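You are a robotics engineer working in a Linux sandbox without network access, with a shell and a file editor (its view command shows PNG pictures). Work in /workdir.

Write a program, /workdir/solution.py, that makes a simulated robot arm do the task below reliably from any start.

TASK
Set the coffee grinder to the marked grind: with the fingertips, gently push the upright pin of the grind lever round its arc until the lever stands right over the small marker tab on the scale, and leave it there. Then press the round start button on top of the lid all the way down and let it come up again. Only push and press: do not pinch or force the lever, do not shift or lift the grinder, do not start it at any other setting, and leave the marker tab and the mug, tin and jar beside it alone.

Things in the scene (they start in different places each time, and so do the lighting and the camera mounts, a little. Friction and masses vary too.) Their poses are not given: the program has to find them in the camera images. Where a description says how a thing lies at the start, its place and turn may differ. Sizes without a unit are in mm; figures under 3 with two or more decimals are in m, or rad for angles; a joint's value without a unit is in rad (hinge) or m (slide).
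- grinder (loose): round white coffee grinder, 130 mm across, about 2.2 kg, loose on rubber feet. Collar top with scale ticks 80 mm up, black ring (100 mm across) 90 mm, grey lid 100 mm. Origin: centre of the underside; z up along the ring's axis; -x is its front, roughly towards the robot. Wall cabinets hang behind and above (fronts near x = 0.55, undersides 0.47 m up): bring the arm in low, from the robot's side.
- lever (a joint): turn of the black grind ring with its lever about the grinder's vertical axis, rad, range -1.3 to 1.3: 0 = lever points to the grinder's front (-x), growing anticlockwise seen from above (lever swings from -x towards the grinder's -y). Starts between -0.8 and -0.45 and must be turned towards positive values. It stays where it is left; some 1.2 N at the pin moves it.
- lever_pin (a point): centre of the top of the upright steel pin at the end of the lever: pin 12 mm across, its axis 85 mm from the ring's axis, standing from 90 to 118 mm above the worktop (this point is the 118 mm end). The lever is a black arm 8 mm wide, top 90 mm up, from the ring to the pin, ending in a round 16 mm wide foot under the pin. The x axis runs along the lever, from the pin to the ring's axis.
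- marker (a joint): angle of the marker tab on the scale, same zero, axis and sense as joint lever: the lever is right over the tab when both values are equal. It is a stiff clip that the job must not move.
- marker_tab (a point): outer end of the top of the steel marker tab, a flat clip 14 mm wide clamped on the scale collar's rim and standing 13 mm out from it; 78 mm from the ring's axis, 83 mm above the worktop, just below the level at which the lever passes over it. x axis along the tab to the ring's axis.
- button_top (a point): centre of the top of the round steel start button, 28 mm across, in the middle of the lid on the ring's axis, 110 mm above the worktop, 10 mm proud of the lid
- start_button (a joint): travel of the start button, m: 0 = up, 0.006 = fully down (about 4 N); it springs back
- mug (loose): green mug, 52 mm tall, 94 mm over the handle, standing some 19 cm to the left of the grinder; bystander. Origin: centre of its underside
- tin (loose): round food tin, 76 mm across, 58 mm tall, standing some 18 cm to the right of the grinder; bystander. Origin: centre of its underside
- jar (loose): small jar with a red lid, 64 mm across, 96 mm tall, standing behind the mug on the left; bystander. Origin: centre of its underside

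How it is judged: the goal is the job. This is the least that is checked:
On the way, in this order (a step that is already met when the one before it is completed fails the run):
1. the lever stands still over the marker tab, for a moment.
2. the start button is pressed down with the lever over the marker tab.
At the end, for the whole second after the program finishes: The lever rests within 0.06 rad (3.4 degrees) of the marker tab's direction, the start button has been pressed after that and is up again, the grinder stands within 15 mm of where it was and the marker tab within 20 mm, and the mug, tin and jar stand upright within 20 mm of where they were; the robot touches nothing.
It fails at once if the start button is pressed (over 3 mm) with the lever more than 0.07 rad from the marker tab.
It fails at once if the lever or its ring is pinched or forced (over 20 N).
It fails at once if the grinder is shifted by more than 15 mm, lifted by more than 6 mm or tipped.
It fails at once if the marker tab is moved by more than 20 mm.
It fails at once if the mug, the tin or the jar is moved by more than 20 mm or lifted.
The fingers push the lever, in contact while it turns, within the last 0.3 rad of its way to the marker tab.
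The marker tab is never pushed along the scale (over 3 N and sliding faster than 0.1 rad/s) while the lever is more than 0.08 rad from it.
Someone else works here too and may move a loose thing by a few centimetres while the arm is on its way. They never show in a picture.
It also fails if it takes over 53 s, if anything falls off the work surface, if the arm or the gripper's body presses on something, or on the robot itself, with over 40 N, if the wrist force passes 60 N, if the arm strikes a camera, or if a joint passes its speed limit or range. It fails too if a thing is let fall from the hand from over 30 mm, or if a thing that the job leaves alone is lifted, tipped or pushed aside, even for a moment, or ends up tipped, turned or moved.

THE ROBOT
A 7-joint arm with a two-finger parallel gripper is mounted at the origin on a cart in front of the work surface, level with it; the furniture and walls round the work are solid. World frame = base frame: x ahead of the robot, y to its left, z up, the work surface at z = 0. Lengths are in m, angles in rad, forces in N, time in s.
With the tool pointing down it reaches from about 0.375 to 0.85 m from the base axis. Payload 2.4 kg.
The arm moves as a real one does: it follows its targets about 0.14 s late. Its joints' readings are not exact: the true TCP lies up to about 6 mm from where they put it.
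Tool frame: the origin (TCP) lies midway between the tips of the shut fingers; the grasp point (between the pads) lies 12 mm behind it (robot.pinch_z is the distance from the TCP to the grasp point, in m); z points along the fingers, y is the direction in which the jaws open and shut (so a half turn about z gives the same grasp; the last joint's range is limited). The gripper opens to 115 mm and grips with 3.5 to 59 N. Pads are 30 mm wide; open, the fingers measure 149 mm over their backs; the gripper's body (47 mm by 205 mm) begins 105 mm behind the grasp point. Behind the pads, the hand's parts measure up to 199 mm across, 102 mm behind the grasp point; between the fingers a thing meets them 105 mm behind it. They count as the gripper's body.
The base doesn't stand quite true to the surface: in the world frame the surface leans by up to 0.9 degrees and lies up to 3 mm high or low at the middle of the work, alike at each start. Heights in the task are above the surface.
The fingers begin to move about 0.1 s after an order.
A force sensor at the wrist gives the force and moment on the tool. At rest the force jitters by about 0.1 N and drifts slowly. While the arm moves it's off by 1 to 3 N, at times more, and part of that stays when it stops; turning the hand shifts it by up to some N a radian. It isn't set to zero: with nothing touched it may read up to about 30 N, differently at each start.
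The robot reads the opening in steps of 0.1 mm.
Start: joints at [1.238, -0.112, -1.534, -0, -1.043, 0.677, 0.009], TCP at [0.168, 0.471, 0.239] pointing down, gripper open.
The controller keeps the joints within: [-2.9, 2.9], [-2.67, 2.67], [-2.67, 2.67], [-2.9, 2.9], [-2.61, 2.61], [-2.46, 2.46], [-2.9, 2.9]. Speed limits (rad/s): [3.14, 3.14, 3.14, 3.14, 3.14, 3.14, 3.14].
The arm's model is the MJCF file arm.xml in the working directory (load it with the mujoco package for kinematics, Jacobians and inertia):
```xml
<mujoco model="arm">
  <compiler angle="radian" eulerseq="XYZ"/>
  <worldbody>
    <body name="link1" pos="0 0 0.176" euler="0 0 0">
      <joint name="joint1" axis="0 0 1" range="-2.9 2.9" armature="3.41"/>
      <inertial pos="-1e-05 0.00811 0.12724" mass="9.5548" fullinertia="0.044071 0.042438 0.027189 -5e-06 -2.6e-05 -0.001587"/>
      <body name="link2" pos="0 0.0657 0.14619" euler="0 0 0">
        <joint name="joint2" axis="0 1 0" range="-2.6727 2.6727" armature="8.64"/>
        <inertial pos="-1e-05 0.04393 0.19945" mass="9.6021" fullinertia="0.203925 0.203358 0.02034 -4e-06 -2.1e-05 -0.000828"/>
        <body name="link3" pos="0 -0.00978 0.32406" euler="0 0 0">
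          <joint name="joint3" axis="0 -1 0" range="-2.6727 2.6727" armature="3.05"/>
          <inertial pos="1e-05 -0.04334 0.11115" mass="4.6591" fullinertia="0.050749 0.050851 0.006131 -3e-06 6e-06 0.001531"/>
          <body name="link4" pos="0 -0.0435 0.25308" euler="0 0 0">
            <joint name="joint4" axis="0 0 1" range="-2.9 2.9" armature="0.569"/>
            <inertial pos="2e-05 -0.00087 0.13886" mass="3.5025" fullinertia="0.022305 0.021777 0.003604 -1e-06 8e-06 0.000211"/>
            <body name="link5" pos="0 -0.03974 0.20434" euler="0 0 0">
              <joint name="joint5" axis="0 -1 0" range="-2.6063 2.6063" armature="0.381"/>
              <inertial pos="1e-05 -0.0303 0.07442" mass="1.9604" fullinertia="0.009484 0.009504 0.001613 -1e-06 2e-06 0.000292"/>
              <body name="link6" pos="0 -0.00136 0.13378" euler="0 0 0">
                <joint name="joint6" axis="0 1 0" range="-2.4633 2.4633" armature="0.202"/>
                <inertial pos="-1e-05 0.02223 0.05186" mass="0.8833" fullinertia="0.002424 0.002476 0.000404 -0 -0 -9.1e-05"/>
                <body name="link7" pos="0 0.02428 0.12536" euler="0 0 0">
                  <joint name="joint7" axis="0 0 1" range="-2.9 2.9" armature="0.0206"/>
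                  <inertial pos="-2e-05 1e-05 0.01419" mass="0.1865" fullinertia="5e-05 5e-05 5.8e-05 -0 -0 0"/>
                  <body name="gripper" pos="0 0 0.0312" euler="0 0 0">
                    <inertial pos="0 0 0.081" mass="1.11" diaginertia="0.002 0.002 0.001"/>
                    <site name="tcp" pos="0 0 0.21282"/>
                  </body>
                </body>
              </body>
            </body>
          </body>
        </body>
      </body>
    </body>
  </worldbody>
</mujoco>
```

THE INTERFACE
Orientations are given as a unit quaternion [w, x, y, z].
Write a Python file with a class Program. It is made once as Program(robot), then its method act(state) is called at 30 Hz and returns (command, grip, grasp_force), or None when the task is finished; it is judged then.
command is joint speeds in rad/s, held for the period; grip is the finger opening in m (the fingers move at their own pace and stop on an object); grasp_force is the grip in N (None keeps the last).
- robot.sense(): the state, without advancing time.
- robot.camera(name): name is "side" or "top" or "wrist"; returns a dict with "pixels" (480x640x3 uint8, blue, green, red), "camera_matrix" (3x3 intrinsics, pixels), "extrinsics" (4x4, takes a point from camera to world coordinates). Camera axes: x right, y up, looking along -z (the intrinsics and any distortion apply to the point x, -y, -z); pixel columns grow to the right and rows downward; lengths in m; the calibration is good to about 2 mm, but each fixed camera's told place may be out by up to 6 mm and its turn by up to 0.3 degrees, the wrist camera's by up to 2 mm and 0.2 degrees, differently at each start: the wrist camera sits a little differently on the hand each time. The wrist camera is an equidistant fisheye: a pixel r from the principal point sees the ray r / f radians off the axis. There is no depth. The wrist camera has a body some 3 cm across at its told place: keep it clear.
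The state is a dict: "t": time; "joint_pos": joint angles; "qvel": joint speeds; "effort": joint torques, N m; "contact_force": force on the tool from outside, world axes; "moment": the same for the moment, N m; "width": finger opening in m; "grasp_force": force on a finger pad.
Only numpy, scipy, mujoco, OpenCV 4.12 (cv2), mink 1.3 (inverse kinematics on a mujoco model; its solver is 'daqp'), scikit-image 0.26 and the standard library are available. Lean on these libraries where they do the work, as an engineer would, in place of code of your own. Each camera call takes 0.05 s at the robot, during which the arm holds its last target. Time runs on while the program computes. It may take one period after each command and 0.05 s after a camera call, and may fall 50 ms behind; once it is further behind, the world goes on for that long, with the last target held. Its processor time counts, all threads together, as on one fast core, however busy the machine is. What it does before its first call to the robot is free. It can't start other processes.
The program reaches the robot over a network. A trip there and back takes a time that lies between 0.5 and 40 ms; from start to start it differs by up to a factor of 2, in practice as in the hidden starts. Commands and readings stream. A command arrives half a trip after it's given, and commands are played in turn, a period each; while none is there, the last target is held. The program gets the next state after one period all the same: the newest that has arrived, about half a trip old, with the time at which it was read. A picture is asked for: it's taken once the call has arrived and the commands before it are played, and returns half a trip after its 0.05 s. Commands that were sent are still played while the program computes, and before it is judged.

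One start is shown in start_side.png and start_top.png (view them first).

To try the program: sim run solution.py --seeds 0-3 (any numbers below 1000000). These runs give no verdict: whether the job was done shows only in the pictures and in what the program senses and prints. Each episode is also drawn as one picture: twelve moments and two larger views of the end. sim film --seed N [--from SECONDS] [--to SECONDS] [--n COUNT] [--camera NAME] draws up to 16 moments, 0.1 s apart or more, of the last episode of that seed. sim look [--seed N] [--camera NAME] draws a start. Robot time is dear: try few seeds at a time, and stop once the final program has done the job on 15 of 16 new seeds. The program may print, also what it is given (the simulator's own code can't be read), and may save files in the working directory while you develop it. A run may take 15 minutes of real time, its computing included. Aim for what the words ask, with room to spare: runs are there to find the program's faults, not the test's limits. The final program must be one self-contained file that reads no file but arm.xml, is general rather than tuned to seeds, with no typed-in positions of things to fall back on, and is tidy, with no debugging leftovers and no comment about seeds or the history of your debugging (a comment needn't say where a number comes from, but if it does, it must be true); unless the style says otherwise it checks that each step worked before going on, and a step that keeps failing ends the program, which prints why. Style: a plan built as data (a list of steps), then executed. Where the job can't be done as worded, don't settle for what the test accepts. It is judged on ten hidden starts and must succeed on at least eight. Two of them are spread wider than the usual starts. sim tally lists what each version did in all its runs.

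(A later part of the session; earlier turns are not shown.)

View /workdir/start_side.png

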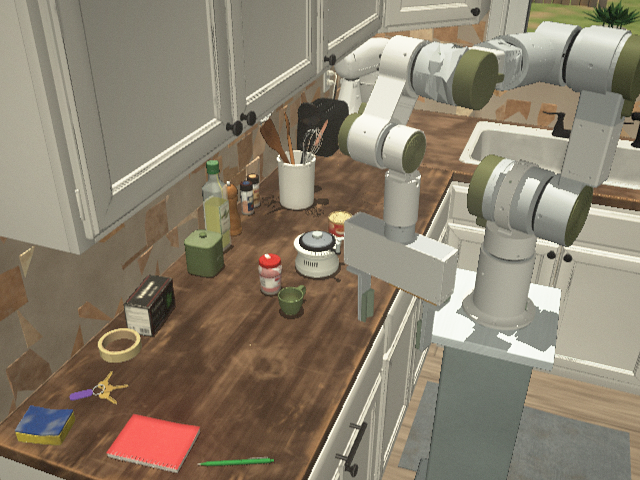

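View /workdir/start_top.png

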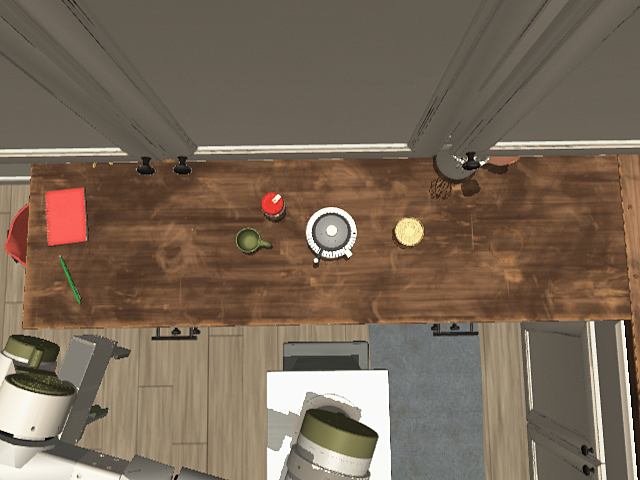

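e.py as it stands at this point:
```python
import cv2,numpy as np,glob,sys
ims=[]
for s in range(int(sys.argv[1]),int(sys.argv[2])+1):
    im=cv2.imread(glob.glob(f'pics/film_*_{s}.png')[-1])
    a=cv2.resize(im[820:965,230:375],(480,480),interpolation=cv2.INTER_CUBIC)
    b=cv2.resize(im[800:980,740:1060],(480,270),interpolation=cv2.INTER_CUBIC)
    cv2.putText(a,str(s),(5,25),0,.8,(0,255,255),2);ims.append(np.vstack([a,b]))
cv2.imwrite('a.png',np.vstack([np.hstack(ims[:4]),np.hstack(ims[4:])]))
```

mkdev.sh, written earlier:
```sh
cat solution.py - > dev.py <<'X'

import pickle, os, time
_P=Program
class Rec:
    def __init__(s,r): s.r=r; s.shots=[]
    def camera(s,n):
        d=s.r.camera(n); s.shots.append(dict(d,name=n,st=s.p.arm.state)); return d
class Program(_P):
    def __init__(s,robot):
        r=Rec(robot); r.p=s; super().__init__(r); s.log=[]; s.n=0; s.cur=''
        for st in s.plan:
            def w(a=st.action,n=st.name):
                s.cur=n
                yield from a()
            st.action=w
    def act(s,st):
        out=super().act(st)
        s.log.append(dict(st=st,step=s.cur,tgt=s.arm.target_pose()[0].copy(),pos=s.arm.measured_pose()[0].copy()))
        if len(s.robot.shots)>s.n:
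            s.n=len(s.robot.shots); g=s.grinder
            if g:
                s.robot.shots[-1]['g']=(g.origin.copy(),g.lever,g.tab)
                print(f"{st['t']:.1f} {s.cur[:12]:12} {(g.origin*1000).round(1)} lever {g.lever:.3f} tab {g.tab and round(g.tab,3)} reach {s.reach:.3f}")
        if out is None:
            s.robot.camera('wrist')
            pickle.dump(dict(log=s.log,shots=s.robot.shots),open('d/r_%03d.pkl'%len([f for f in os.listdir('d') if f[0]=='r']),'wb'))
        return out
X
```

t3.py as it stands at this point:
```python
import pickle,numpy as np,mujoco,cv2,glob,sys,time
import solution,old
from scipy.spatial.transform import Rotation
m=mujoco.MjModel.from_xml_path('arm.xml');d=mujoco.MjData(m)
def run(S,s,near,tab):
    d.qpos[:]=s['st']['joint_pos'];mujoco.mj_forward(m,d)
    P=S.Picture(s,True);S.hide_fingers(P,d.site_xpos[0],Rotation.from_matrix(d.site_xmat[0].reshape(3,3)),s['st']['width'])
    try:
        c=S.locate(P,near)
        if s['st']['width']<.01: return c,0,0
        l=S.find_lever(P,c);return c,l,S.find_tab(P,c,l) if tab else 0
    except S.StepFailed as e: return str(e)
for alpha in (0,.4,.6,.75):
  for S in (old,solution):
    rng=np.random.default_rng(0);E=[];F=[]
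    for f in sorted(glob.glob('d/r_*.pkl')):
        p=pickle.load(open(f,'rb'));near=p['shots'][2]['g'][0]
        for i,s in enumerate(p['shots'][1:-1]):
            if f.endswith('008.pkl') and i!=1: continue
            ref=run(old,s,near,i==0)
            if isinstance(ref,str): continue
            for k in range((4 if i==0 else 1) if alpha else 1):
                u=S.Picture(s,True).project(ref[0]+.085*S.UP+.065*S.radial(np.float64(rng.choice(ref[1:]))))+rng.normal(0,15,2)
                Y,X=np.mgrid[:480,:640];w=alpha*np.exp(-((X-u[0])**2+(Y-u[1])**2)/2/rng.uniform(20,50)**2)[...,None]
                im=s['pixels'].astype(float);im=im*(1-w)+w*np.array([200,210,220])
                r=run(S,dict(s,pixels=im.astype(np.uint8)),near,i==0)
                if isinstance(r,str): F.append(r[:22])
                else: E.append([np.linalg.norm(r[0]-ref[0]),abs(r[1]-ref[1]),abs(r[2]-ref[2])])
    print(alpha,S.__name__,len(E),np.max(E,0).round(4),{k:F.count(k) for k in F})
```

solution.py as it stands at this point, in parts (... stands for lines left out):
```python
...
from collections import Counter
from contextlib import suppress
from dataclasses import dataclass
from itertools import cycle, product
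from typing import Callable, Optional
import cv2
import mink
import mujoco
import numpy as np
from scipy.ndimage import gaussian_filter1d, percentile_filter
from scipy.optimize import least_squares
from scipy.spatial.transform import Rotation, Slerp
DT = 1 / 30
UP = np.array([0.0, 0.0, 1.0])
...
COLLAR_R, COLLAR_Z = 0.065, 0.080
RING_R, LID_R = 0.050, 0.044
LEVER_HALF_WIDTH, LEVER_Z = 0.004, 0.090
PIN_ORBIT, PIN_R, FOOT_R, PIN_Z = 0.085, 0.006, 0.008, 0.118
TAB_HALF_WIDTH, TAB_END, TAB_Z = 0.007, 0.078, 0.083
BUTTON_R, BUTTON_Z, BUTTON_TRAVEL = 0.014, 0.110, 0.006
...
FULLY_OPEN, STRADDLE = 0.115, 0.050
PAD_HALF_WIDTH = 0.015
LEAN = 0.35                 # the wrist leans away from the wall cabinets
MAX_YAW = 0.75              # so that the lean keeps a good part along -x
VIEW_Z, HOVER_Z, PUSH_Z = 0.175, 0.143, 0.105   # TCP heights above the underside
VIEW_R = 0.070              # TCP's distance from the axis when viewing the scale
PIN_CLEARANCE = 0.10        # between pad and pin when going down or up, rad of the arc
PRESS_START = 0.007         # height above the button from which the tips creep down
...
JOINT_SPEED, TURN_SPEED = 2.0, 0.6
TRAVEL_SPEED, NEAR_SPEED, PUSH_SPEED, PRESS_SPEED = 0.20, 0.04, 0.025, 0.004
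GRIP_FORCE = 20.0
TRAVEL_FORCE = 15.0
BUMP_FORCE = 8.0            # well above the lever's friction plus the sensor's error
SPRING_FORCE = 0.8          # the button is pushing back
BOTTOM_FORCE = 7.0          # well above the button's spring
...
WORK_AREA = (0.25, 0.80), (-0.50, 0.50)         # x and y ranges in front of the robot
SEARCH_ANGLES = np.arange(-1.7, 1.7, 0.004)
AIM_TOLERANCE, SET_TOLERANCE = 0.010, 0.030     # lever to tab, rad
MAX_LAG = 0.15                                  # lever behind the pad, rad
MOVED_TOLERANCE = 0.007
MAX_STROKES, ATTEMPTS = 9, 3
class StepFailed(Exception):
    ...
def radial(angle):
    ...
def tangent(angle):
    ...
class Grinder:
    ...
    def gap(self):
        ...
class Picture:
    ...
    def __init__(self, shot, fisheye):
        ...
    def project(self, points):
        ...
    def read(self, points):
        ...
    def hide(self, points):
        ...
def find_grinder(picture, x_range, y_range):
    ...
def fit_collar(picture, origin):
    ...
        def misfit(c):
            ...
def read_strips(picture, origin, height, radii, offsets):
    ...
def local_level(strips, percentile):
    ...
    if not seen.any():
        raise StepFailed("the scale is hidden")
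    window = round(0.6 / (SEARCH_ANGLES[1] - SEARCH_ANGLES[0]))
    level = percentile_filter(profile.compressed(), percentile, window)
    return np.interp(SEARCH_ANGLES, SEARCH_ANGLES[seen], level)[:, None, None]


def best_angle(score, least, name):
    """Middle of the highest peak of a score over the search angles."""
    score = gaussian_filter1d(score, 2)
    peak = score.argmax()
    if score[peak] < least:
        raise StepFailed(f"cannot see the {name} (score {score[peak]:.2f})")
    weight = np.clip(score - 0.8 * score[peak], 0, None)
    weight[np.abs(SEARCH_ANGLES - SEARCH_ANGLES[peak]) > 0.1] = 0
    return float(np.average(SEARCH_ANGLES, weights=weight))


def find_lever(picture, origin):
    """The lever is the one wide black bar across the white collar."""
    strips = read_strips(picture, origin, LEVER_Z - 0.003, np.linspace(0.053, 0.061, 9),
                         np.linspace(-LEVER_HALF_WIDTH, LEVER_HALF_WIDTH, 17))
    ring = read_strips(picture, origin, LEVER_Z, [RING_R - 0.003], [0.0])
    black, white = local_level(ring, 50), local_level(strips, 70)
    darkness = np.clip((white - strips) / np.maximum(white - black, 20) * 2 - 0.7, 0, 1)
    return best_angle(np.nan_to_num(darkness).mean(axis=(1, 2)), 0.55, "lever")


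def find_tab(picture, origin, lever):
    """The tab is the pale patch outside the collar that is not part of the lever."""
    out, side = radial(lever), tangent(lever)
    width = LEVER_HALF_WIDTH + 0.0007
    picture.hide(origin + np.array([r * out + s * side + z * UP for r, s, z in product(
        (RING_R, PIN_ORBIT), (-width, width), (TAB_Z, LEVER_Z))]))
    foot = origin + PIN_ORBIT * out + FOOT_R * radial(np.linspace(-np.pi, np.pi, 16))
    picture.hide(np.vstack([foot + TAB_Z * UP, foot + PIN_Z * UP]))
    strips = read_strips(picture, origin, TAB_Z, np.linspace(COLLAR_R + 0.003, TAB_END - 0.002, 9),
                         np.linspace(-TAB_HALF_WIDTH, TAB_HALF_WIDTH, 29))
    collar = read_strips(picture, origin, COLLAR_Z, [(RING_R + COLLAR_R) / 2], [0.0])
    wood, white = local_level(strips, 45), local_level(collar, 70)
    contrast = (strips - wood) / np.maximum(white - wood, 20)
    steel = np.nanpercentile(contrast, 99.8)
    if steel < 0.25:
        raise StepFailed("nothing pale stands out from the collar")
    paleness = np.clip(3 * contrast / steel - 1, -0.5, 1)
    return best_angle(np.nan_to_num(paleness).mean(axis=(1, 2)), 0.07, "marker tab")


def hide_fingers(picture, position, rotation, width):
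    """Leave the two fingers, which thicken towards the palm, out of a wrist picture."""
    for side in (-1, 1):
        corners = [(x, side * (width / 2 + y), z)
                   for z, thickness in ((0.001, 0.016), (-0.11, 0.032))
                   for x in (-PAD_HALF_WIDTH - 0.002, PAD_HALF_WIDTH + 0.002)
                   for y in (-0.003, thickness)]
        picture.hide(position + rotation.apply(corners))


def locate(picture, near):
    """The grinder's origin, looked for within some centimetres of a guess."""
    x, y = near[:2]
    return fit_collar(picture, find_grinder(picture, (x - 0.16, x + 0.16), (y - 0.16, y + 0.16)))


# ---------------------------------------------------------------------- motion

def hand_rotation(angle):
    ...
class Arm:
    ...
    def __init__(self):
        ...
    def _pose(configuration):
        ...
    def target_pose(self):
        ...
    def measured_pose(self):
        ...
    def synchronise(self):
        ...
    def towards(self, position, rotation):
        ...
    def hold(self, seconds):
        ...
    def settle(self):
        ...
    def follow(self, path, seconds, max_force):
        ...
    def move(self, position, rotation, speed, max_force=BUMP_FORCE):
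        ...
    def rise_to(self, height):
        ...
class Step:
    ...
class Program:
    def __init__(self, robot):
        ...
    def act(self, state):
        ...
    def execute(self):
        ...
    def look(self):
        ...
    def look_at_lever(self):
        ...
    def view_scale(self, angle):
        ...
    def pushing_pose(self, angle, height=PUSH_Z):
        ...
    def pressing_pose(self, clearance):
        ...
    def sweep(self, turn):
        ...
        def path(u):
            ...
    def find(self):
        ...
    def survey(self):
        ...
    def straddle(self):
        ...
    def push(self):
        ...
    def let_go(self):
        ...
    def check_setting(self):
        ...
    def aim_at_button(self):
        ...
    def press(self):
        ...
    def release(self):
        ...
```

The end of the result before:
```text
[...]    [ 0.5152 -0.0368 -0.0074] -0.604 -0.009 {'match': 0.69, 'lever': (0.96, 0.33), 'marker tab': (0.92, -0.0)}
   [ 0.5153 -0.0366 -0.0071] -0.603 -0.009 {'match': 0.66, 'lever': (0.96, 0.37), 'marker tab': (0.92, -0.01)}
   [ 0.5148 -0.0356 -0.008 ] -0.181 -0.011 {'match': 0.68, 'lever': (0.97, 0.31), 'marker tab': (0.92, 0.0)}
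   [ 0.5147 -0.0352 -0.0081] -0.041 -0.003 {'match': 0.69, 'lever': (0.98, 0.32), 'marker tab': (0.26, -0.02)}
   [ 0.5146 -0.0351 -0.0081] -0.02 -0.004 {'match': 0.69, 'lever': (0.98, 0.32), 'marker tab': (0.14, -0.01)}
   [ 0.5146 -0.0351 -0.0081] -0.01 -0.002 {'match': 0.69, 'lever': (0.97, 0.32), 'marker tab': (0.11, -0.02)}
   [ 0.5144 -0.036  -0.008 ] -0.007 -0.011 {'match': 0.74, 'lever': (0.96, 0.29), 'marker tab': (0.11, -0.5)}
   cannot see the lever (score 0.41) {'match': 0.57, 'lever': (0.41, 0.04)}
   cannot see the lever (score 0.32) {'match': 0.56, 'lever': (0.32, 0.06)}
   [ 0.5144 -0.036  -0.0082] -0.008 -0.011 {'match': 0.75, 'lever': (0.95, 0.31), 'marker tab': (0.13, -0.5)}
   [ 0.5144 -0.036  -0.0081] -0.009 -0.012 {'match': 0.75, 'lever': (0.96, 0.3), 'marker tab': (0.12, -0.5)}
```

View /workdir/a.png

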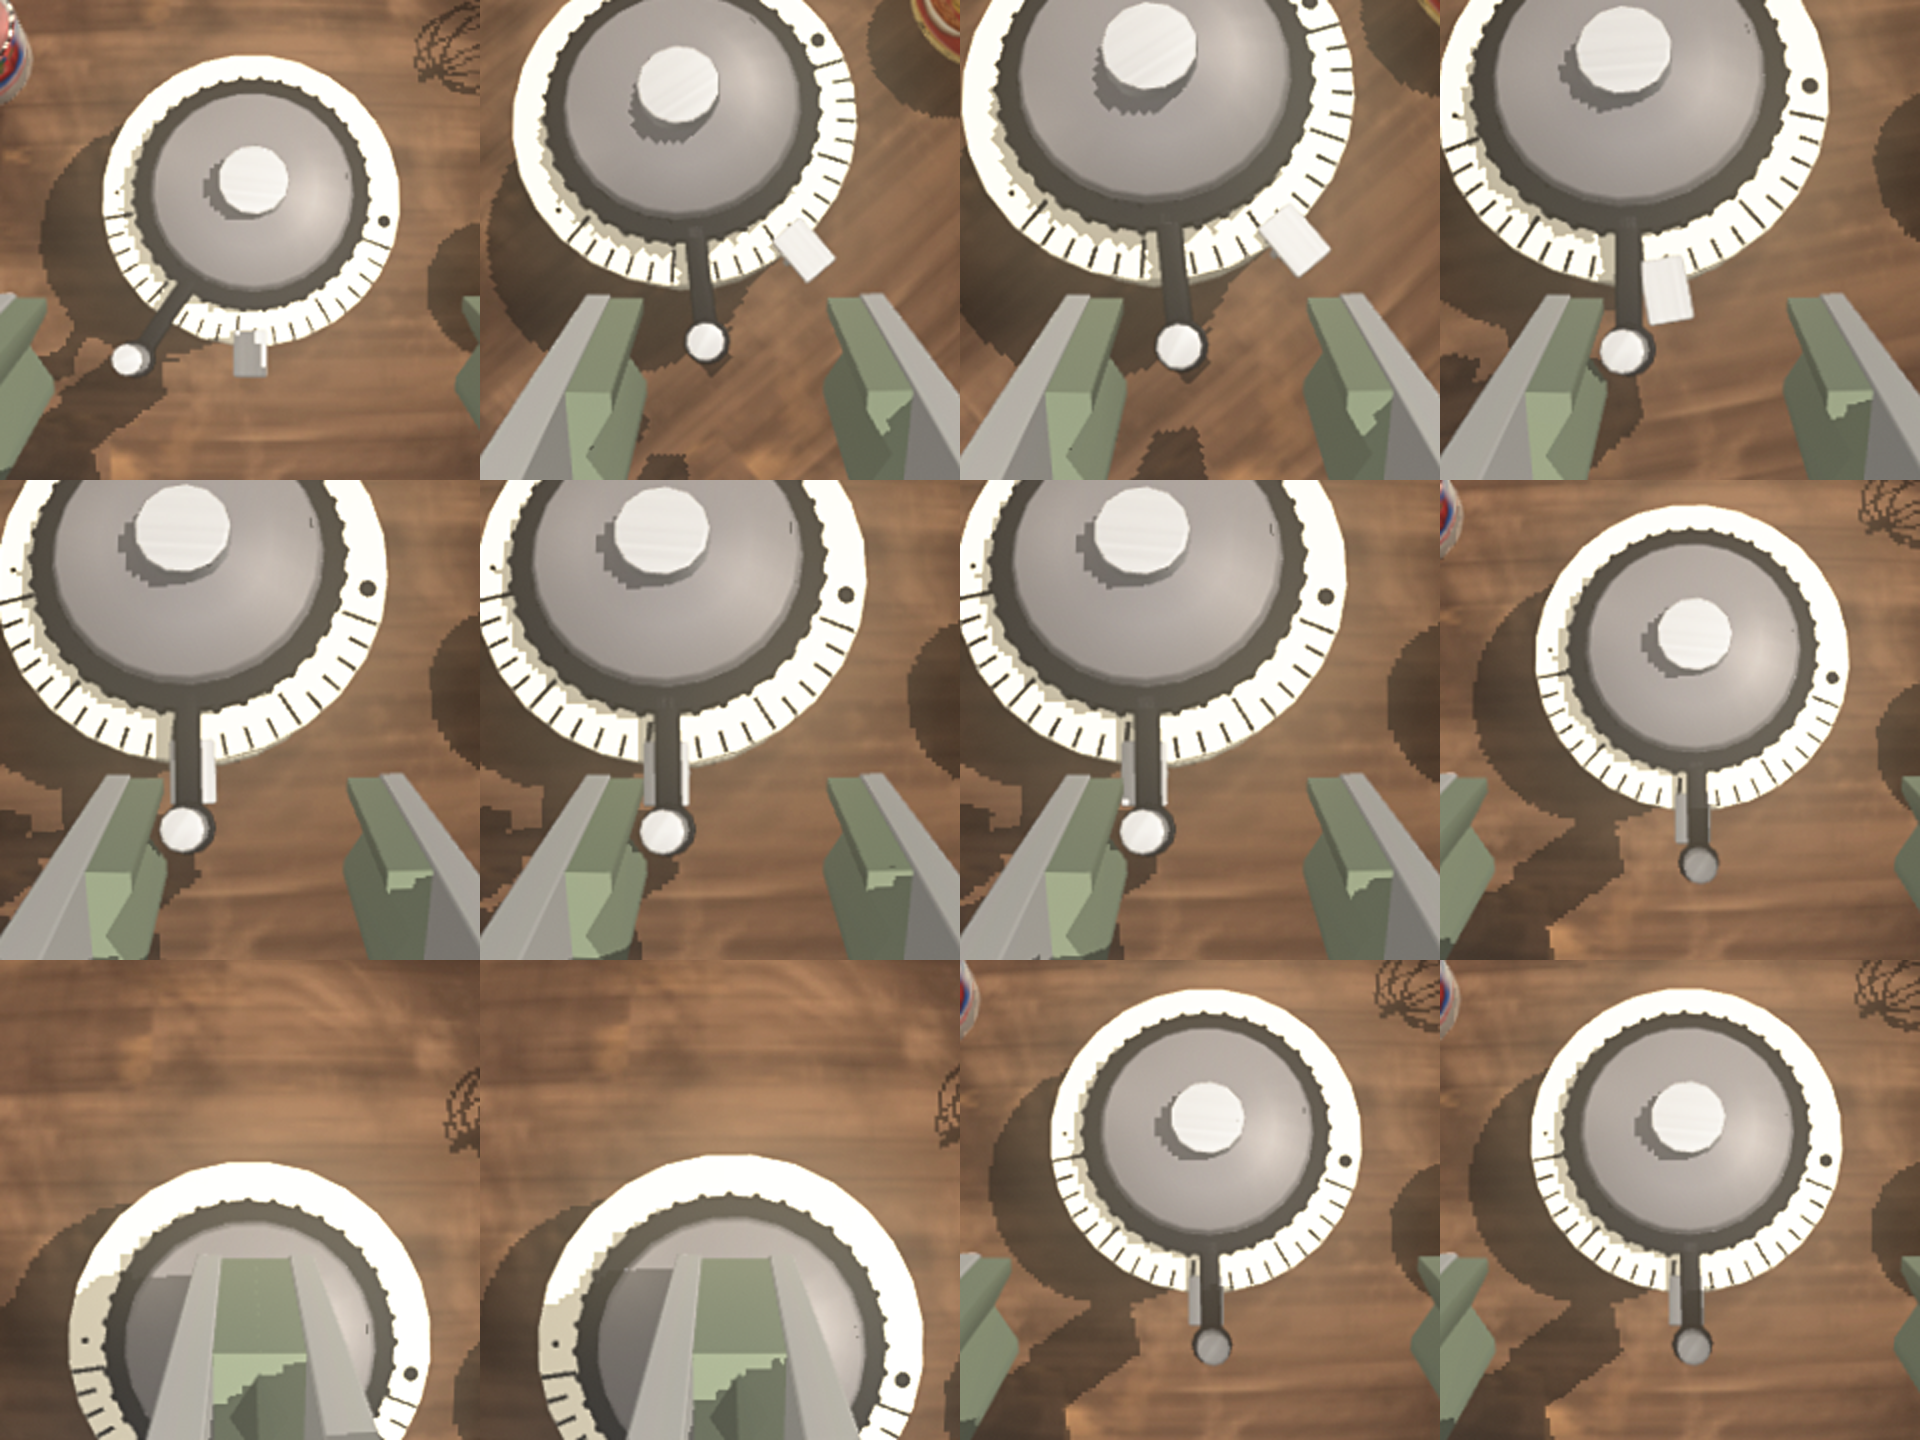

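```bash
cd /workdir; cp solution.py old.py; python3 - <<'E'
s=open('solution.py').read()
a=s.index("def best_angle(");b=s.index("def hide_fingers")
s=s[:a]+'''def best_angle(score, least, name):
    """The search angle with the highest score, if that is high enough."""
    score = gaussian_filter1d(score, 2)
    if score.max() < least:
        raise StepFailed(f"cannot see the {name} (score {score.max():.2f})")
    return SEARCH_ANGLES[score.argmax()]


def fit_edges(picture, origin, height, radii, half_width, shade, rough):
    """Angle of a pale (shade 1) or dark (-1) bar from its two edges, which shadows do not shift."""
    offsets = np.outer([half_width - 0.0007, half_width + 0.0007], [-1, 1]).ravel()
    strips = read_strips(picture, origin, height, radii, offsets)
    steps = np.nan_to_num(shade * (strips[..., :2] - strips[..., 2:]))
    score = gaussian_filter1d(steps.sum(axis=(1, 2)), 1.5)
    score[np.abs(SEARCH_ANGLES - rough) > 0.08] = -np.inf
    weight = np.clip(score - 0.8 * score.max(), 0, None)
    if not weight.any():
        raise StepFailed("a bar on the scale shows no edges")
    return float(np.average(SEARCH_ANGLES, weights=weight))


def find_lever(picture, origin):
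    """The lever is the one wide black bar across the white collar."""
    height, radii = LEVER_Z - 0.003, np.linspace(RING_R + 0.003, COLLAR_R - 0.003, 10)
    strips = read_strips(picture, origin, height, radii,
                         np.linspace(-LEVER_HALF_WIDTH, LEVER_HALF_WIDTH, 17))
    ring = read_strips(picture, origin, LEVER_Z, [RING_R - 0.003], [0.0])
    black, white = local_level(ring, 50), local_level(strips, 70)
    darkness = np.clip((white - strips) / np.maximum(white - black, 20) * 2 - 0.8, 0, 1)
    rough = best_angle(np.nan_to_num(darkness).mean(axis=(1, 2)), 0.55, "lever")
    return fit_edges(picture, origin, height, radii, LEVER_HALF_WIDTH, -1, rough)


def find_tab(picture, origin, lever):
    """The tab is the pale patch outside the collar that is not part of the lever."""
    out, side = radial(lever), tangent(lever)
    width = LEVER_HALF_WIDTH + 0.0007
    picture.hide(origin + np.array([r * out + s * side + z * UP for r, s, z in product(
        (RING_R, PIN_ORBIT), (-width, width), (TAB_Z, LEVER_Z))]))
    foot = origin + PIN_ORBIT * out + FOOT_R * radial(np.linspace(-np.pi, np.pi, 16))
    picture.hide(np.vstack([foot + TAB_Z * UP, foot + PIN_Z * UP]))
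    radii = np.linspace(COLLAR_R + 0.003, TAB_END - 0.002, 9)
    strips = read_strips(picture, origin, TAB_Z, radii, np.linspace(-TAB_HALF_WIDTH, TAB_HALF_WIDTH, 29))
    collar = read_strips(picture, origin, COLLAR_Z, [(RING_R + COLLAR_R) / 2], [0.0])
    wood, white = local_level(strips, 45), local_level(collar, 70)
    contrast = (strips - wood) / np.maximum(white - wood, 20)
    steel = np.nanpercentile(contrast, 99.8)
    if steel < 0.25:
        raise StepFailed("nothing pale stands out from the collar")
    paleness = np.clip(3 * contrast / steel - 1, -0.5, 1)
    rough = best_angle(np.nan_to_num(paleness).mean(axis=(1, 2)), 0.07, "marker tab")
    return fit_edges(picture, origin, TAB_Z, radii, TAB_HALF_WIDTH, 1, rough)


'''+s[b:]
open('solution.py','w').write(s)
E
cat > t4.py <<'E'
import pickle,numpy as np,mujoco,cv2,glob
import solution as S,old
from scipy.spatial.transform import Rotation
m=mujoco.MjModel.from_xml_path('arm.xml');d=mujoco.MjData(m)
np.set_printoptions(precision=3,suppress=True,linewidth=200)
for f in sorted(glob.glob('d/r_*.pkl')):
    p=pickle.load(open(f,'rb'));near=p['shots'][2]['g'][0];A=[];B=[];T=[]
    for s in p['shots'][1:-1]:
        if s['st']['width']<.01: continue
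        d.qpos[:]=s['st']['joint_pos'];mujoco.mj_forward(m,d)
        P=S.Picture(s,True);raw=S.Picture(s,True);S.hide_fingers(P,d.site_xpos[0],Rotation.from_matrix(d.site_xmat[0].reshape(3,3)),s['st']['width'])
        try:
            c=S.locate(P,near);l=S.find_lever(P,c);lo=old.find_lever(P,c)
        except S.StepFailed: continue
        best=(-1e9,0)
        an=l+np.arange(-.06,.06,.001);u=S.radial(np.linspace(0,6.28,40))
        for r in np.arange(.083,.0871,.0005):
            C=(c+S.PIN_Z*S.UP+r*S.radial(an))[:,None]
            sc=(raw.read(C+.0053*u)-raw.read(C+.0067*u)).mean(1)
            best=max(best,(sc.max(),an[sc.argmax()]))
        A.append(lo-best[1]);B.append(l-best[1])
        try: T.append(S.find_tab(P,c,l))
        except S.StepFailed: T.append(np.nan)
    print(f,'\n old',np.array(A),'\n new',np.array(B),'\n tab',np.array(T))
E
python3 t4.py; sed -i 's/for S in (old,solution)/for S in (solution,)/; s/ref=run(old/ref=run(solution/' t3.py; python3 t3.py
```

```text
d/r_000.pkl 
 old [-0.011 -0.008 -0.008 -0.01  -0.016 -0.012 -0.012] 
 new [-0.008 -0.003 -0.003 -0.008 -0.007 -0.006 -0.006] 
 tab [0.561 0.559 0.558 0.566 0.564 0.564 0.561]
d/r_001.pkl 
 old [ 0.     0.001 -0.     0.001  0.002  0.002  0.005] 
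 new [-0.001  0.001 -0.    -0.003 -0.002 -0.002  0.003] 
 tab [0.534 0.531 0.529 0.537 0.537 0.538 0.531]
d/r_002.pkl 
 old [0.014 0.001 0.006 0.007 0.003 0.009 0.01  0.011] 
 new [ 0.004  0.001  0.001 -0.002 -0.002 -0.003  0.001  0.003] 
 tab [0.485 0.484 0.483 0.489 0.488 0.491 0.484 0.485]
d/r_003.pkl 
 old [ 0.001  0.002 -0.002 -0.007 -0.01  -0.003 -0.004 -0.004] 
 new [-0.002 -0.001 -0.004 -0.004 -0.004 -0.002 -0.004 -0.004] 
 tab [0.44  0.44  0.44  0.444 0.444 0.444 0.438 0.439]
d/r_004.pkl 
 old [ 0.007  0.001  0.001  0.001 -0.001 -0.003 -0.002 -0.001] 
 new [ 0.006  0.001 -0.    -0.001 -0.003 -0.003 -0.002 -0.   ] 
 tab [0.164 0.164 0.163 0.165 0.165 0.164 0.163 0.166]
d/r_005.pkl 
 old [-0.006 -0.004 -0.004 -0.002 -0.003 -0.006 -0.004 -0.005 -0.005] 
 new [-0.004 -0.003 -0.003 -0.003 -0.003 -0.005 -0.003 -0.004 -0.004] 
 tab [0.077 0.075 0.075 0.077 0.076 0.076 0.079 0.078 0.078]
d/r_006.pkl 
 old [ 0.002  0.001  0.    -0.002 -0.002  0.003  0.005  0.003] 
 new [ 0.002  0.    -0.    -0.002 -0.006 -0.004  0.001 -0.   ] 
 tab [0.39  0.388 0.388 0.393 0.393 0.393 0.388 0.39 ]
d/r_007.pkl 
 old [-0.006 -0.005 -0.006 -0.006 -0.011 -0.001  0.001  0.   ] 
 new [-0.007 -0.004 -0.005  0.    -0.    -0.001  0.    -0.   ] 
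 tab [0.944 0.94  0.94  0.946 0.946 0.949 0.948 0.945]
d/r_008.pkl 
 old [ 0.006  0.005  0.004  0.006  0.006  0.005  0.002  0.     0.002 -0.002 -0.   ] 
 new [ 0.001  0.001  0.001  0.001 -0.     0.001  0.    -0.001  0.002 -0.003  0.   ] 
 tab [0.573 0.576 0.576 0.575 0.575 0.582 0.58  0.58  0.574 0.577 0.576]
d/r_009.pkl 
 old [-0.008 -0.009 -0.012 -0.009 -0.009 -0.01  -0.01  -0.01  -0.01  -0.009 -0.01  -0.011 -0.007 -0.008 -0.008] 
 new [ 0.001  0.002  0.002 -0.008 -0.007 -0.006 -0.006  0.001 -0.002 -0.001 -0.001 -0.001 -0.001 -0.006 -0.007] 
 tab [0.987 0.986 0.984 0.99    nan   nan 0.99  0.987 0.992 0.993 0.992 0.991 0.986 0.987 0.987]
d/r_010.pkl 
 old [-0.002 -0.003 -0.003 -0.012 -0.018 -0.005  0.003  0.002] 
 new [-0.006 -0.002 -0.002 -0.006 -0.016 -0.006 -0.    -0.001] 
 tab [-0.053 -0.058 -0.058 -0.056 -0.053 -0.395 -0.052 -0.05 ]
d/r_011.pkl 
 old [-0.016 -0.012 -0.011 -0.015 -0.025 -0.033 -0.034 -0.024 -0.026] 
 new [-0.005 -0.003 -0.004 -0.    -0.008 -0.005 -0.006  0.003 -0.   ] 
 tab [-0.01  -0.008 -0.008 -0.008 -0.007    nan    nan -0.009 -0.009]
0 solution 118 [0. 0. 0.] {}
0.4 solution 151 [0.0001 0.0061 0.0004] {}
0.6 solution 151 [0.0001 0.0077 0.0006] {}
0.75 solution 147 [0.0002 0.0087 0.0008] {'cannot see the lever (': 4}
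```

```bash
cd /workdir; sed -i 's/\* 2 - 0.8, 0, 1)/* 2 - 0.7, 0, 1)/' solution.py; python3 t4.py | tail -4;  sim run solution.py --seeds 300-307 | grep -v 'drawn\|printed'; python3 e.py 300 307
```

View /workdir/a.png

```text
d/r_011.pkl 
 old [-0.016 -0.012 -0.011 -0.015 -0.025 -0.033 -0.034 -0.024 -0.026] 
 new [-0.005 -0.003 -0.004 -0.    -0.008 -0.005 -0.006  0.003 -0.   ] 
 tab [-0.01  -0.008 -0.008 -0.008 -0.007    nan    nan -0.009 -0.009]
seed 300: ran (26.25 s)
  peaks (forces smoothed over 0.04 s; joint_speed as a share of its limit): {'wrist_N': 9.72, 'joint_speed': 0.46}
    Done: lever 0.010 rad from the tab, button pressed and released.
seed 301: ran (28.21 s)
  peaks (forces smoothed over 0.04 s; joint_speed as a share of its limit): {'wrist_N': 9.86, 'joint_speed': 0.41}
    Done: lever 0.006 rad from the tab, button pressed and released.
seed 302: ran (25.47 s)
  peaks (forces smoothed over 0.04 s; joint_speed as a share of its limit): {'wrist_N': 10.09, 'joint_speed': 0.45}
    Done: lever 0.009 rad from the tab, button pressed and released.
seed 303: ran (24.62 s)
  peaks (forces smoothed over 0.04 s; joint_speed as a share of its limit): {'wrist_N': 10.25, 'joint_speed': 0.46}
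    Done: lever 0.009 rad from the tab, button pressed and released.
seed 304: ran (27.27 s)
  peaks (forces smoothed over 0.04 s; joint_speed as a share of its limit): {'wrist_N': 9.67, 'joint_speed': 0.43}
    Done: lever 0.008 rad from the tab, button pressed and released.
seed 305: ran (26.68 s)
  peaks (forces smoothed over 0.04 s; joint_speed as a share of its limit): {'wrist_N': 9.33, 'joint_speed': 0.43}
    Done: lever 0.009 rad from the tab, button pressed and released.
seed 306: ran (26.9 s)
  peaks (forces smoothed over 0.04 s; joint_speed as a share of its limit): {'wrist_N': 9.7, 'joint_speed': 0.39}
    Done: lever 0.008 rad from the tab, button pressed and released.
seed 307: ran (24.21 s)
  peaks (forces smoothed over 0.04 s; joint_speed as a share of its limit): {'wrist_N': 9.52, 'joint_speed': 0.41}
    Done: lever 0.003 rad from the tab, button pressed and released.
8 run
```

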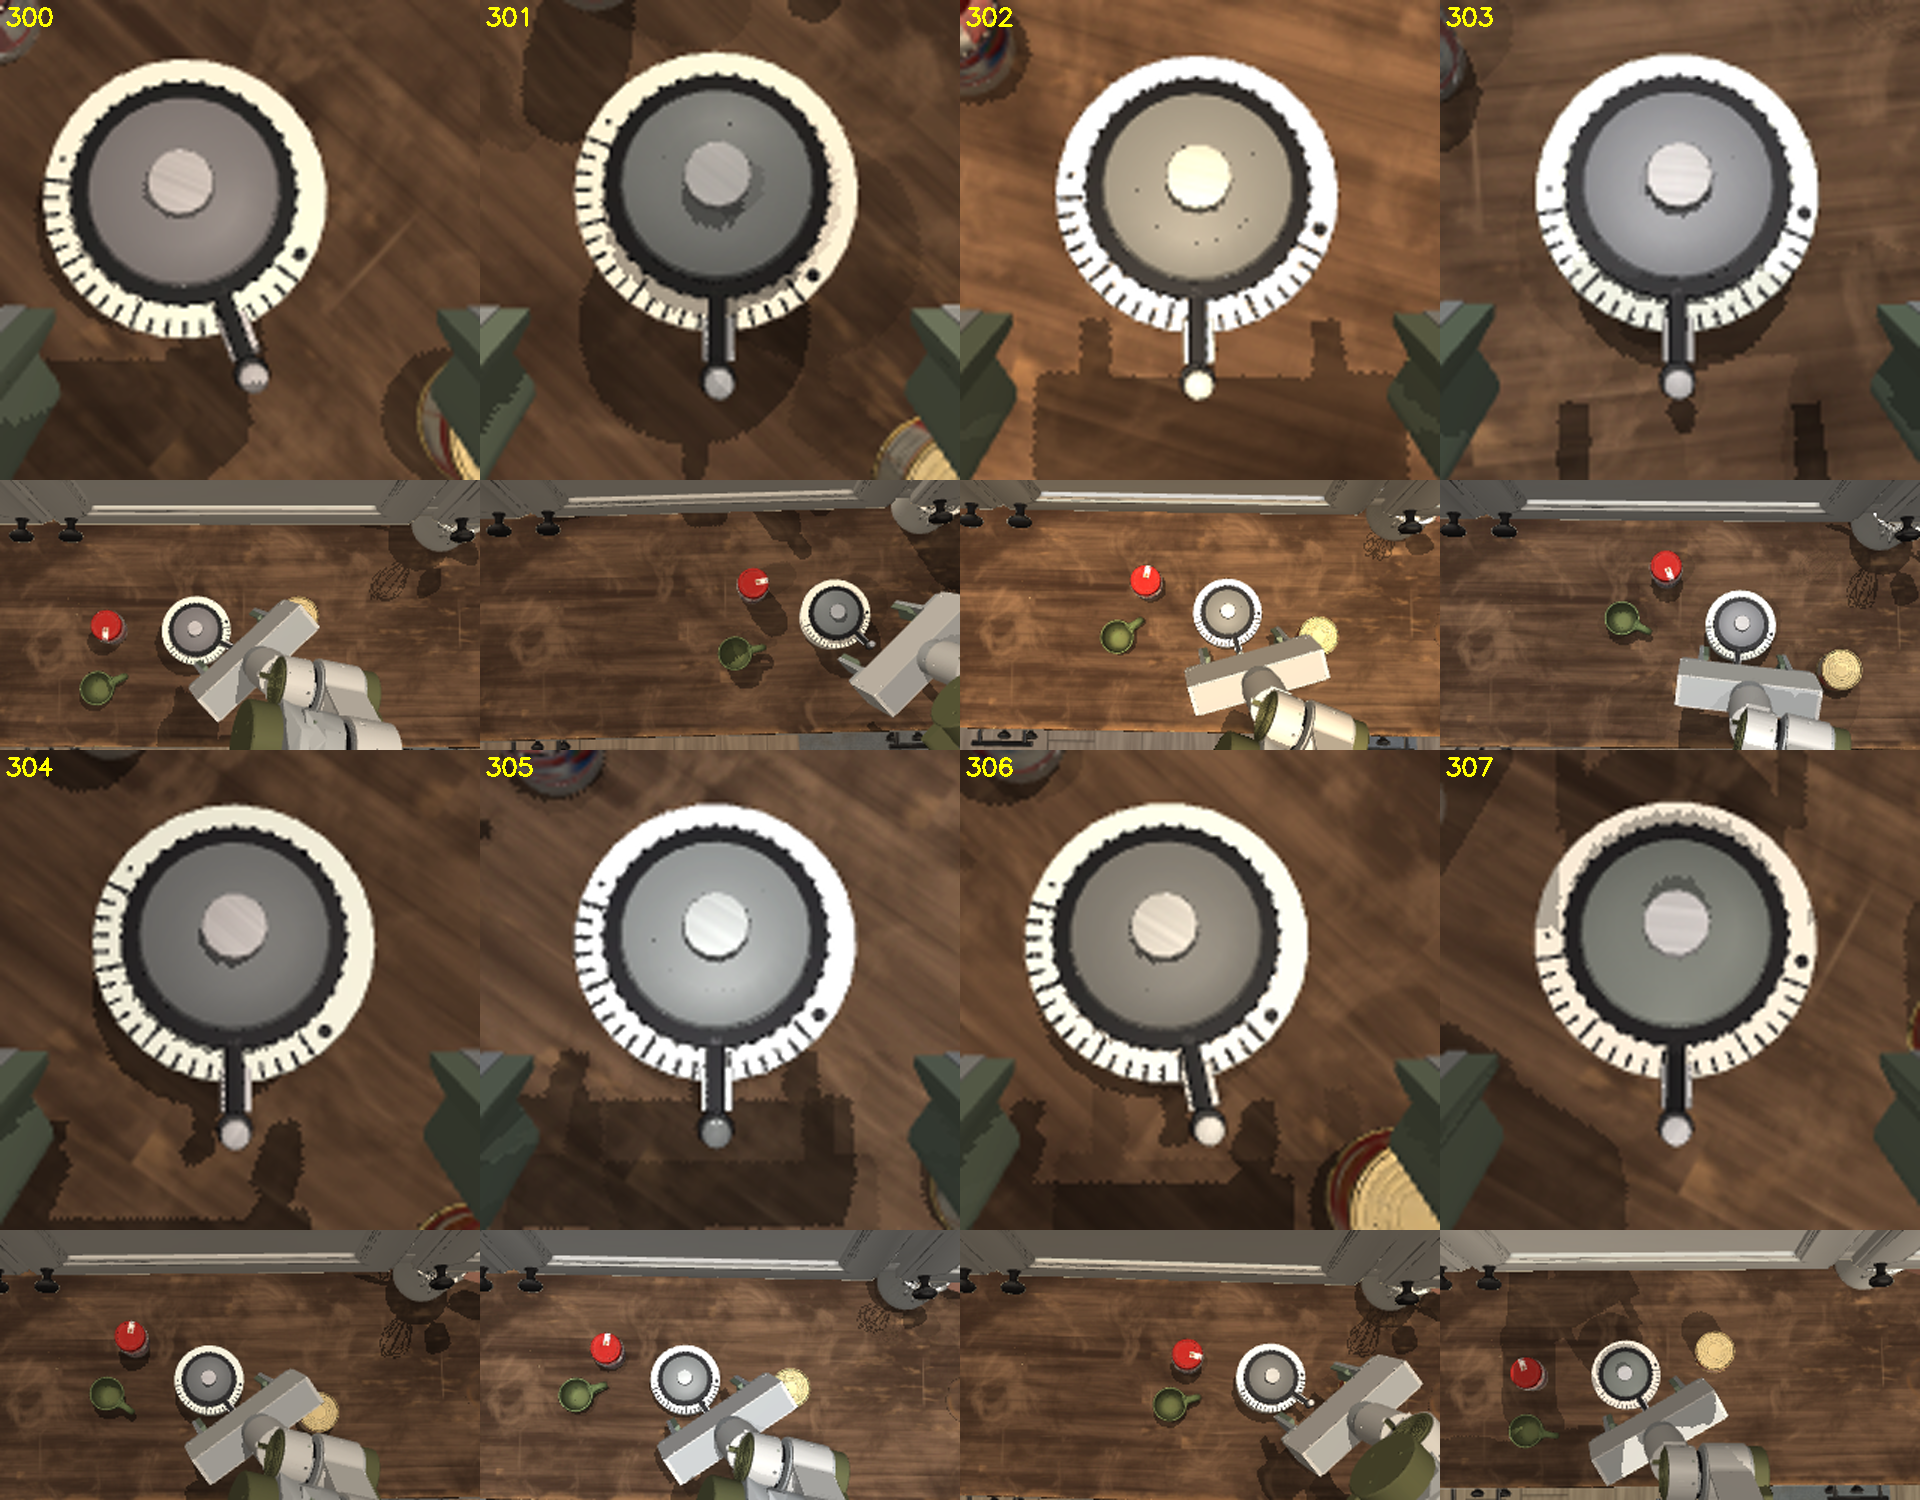

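```bash
cd /workdir; sim run solution.py --seeds 308-315 | grep -v 'drawn\|printed'; python3 e.py 308 315; sim tally
```

View /workdir/a.png

```text
seed 308: ran (25.36 s)
  peaks (forces smoothed over 0.04 s; joint_speed as a share of its limit): {'wrist_N': 9.79, 'joint_speed': 0.47}
    Done: lever 0.001 rad from the tab, button pressed and released.
seed 309: ran (27.47 s)
  peaks (forces smoothed over 0.04 s; joint_speed as a share of its limit): {'wrist_N': 9.67, 'joint_speed': 0.46}
    Done: lever 0.011 rad from the tab, button pressed and released.
seed 310: ran (24.94 s)
  peaks (forces smoothed over 0.04 s; joint_speed as a share of its limit): {'wrist_N': 9.96, 'joint_speed': 0.33}
    Done: lever 0.009 rad from the tab, button pressed and released.
seed 311: ran (28.08 s)
  peaks (forces smoothed over 0.04 s; joint_speed as a share of its limit): {'wrist_N': 9.72, 'joint_speed': 0.45}
    Done: lever 0.011 rad from the tab, button pressed and released.
seed 312: ran (25.13 s)
  peaks (forces smoothed over 0.04 s; joint_speed as a share of its limit): {'wrist_N': 9.7, 'joint_speed': 0.45}
    Done: lever 0.011 rad from the tab, button pressed and released.
seed 313: ran (25.49 s)
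  peaks (forces smoothed over 0.04 s; joint_speed as a share of its limit): {'wrist_N': 9.76, 'joint_speed': 0.42}
    Done: lever 0.008 rad from the tab, button pressed and released.
seed 314: ran (25.57 s)
  peaks (forces smoothed over 0.04 s; joint_speed as a share of its limit): {'wrist_N': 9.82, 'joint_speed': 0.4}
    Done: lever 0.006 rad from the tab, button pressed and released.
seed 315: ran (25.25 s)
  peaks (forces smoothed over 0.04 s; joint_speed as a share of its limit): {'wrist_N': 9.92, 'joint_speed': 0.45}
    Done: lever 0.007 rad from the tab, button pressed and released.
8 run
version 1, probe.py: 4 runs, on seeds 0-3; peak wrist force 1 N, highest fall 0 mm, largest shift of a thing to be left alone 0 mm
version 2, probe2.py: 2 runs, on seeds 1-2; peak wrist force 1 N, highest fall 0 mm, largest shift of a thing to be left alone 0 mm
version 3, dev.py: 2 runs, on seeds 0-1; peak wrist force 10 N, highest fall 0 mm, largest shift of a thing to be left alone 0 mm
version 4, dev.py: 6 runs, on seeds 2-7; peak wrist force 10 N, highest fall 0 mm, largest shift of a thing to be left alone 0 mm
version 5, fa.py: 1 runs, on seeds 8; peak wrist force 10 N, highest fall 0 mm, largest shift of a thing to be left alone 0 mm
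version 6, fb.py: 1 runs, on seeds 9; peak wrist force 10 N, highest fall 0 mm, largest shift of a thing to be left alone 0 mm
version 7, solution.py: 8 runs, on seeds 100-107; peak wrist force 10 N, highest fall 0 mm, largest shift of a thing to be left alone 0 mm
version 8, dev.py: 1 runs, on seeds 106; peak wrist force 10 N, highest fall 0 mm, largest shift of a thing to be left alone 0 mm
version 9, solution.py: 8 runs, on seeds 200-207; peak wrist force 10 N, highest fall 0 mm, largest shift of a thing to be left alone 0 mm
version 10, dev.py: 1 runs, on seeds 206; peak wrist force 10 N, highest fall 0 mm, largest shift of a thing to be left alone 0 mm
version 11, solution.py as it stands: 16 runs, on seeds 300-315; peak wrist force 10 N, highest fall 0 mm, largest shift of a thing to be left alone 0 mm
```

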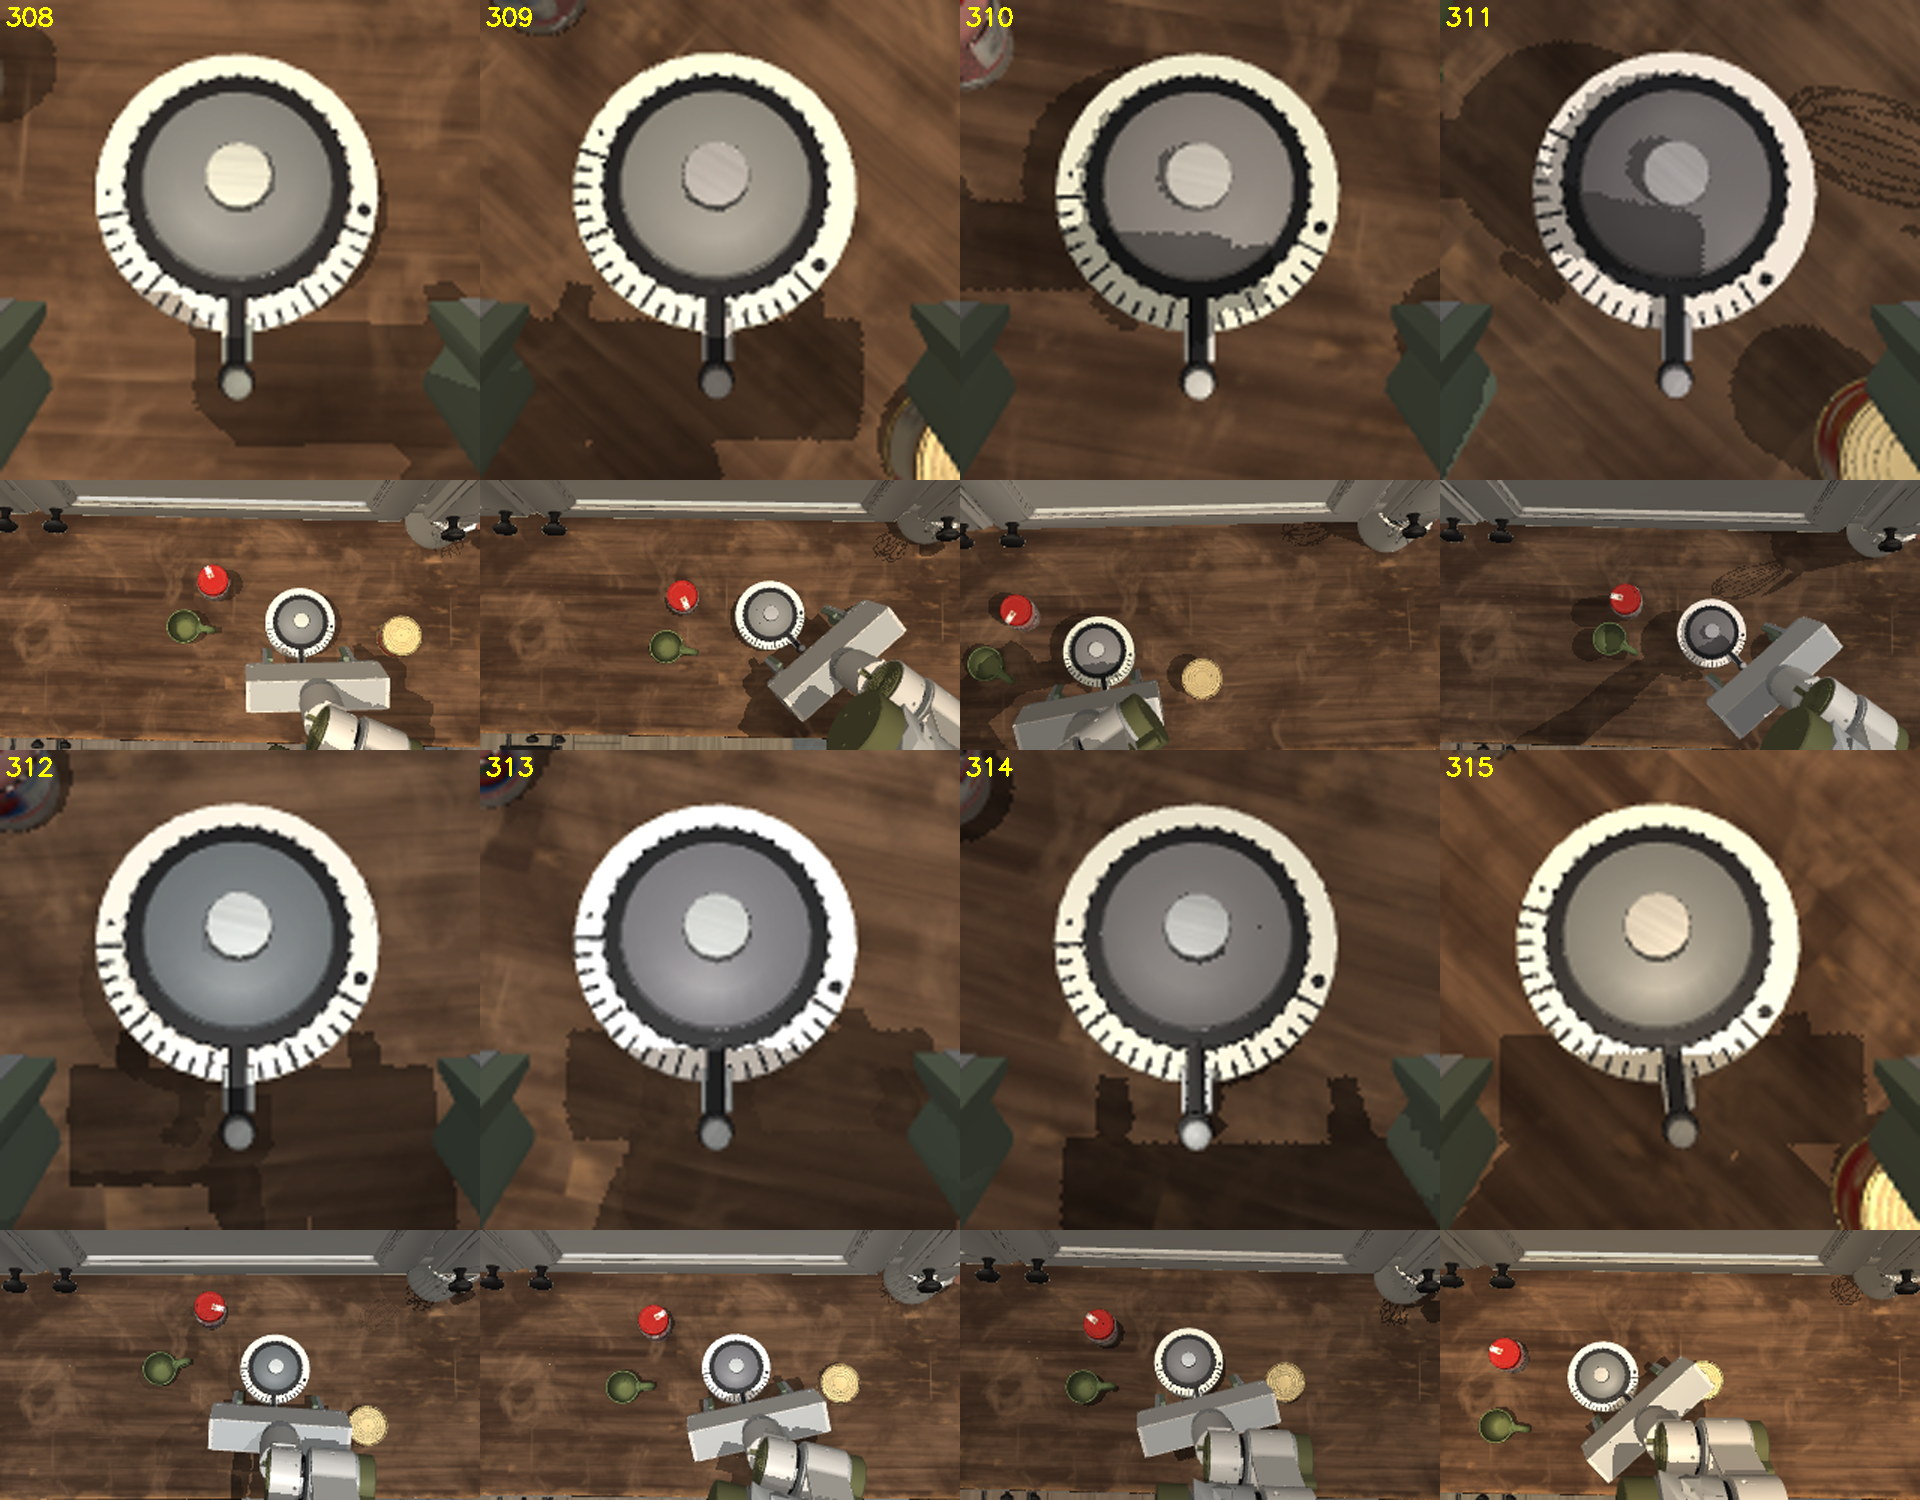

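```bash
cd /workdir; rm -rf d __pycache__ a.png dev.py fa.py fb.py old.py probe.py probe2.py t.py t2.py t3.py t4.py v.py e.py mkdev.sh; ls; grep -n -i 'seed\|pickle\|open(' solution.py; sim tally | tail -1
```

```text
arm.xml
pics
solution.py
start_side.png
start_top.png
version 11, solution.py as it stands: 16 runs, on seeds 300-315; peak wrist force 10 N, highest fall 0 mm, largest shift of a thing to be left alone 0 mm
```

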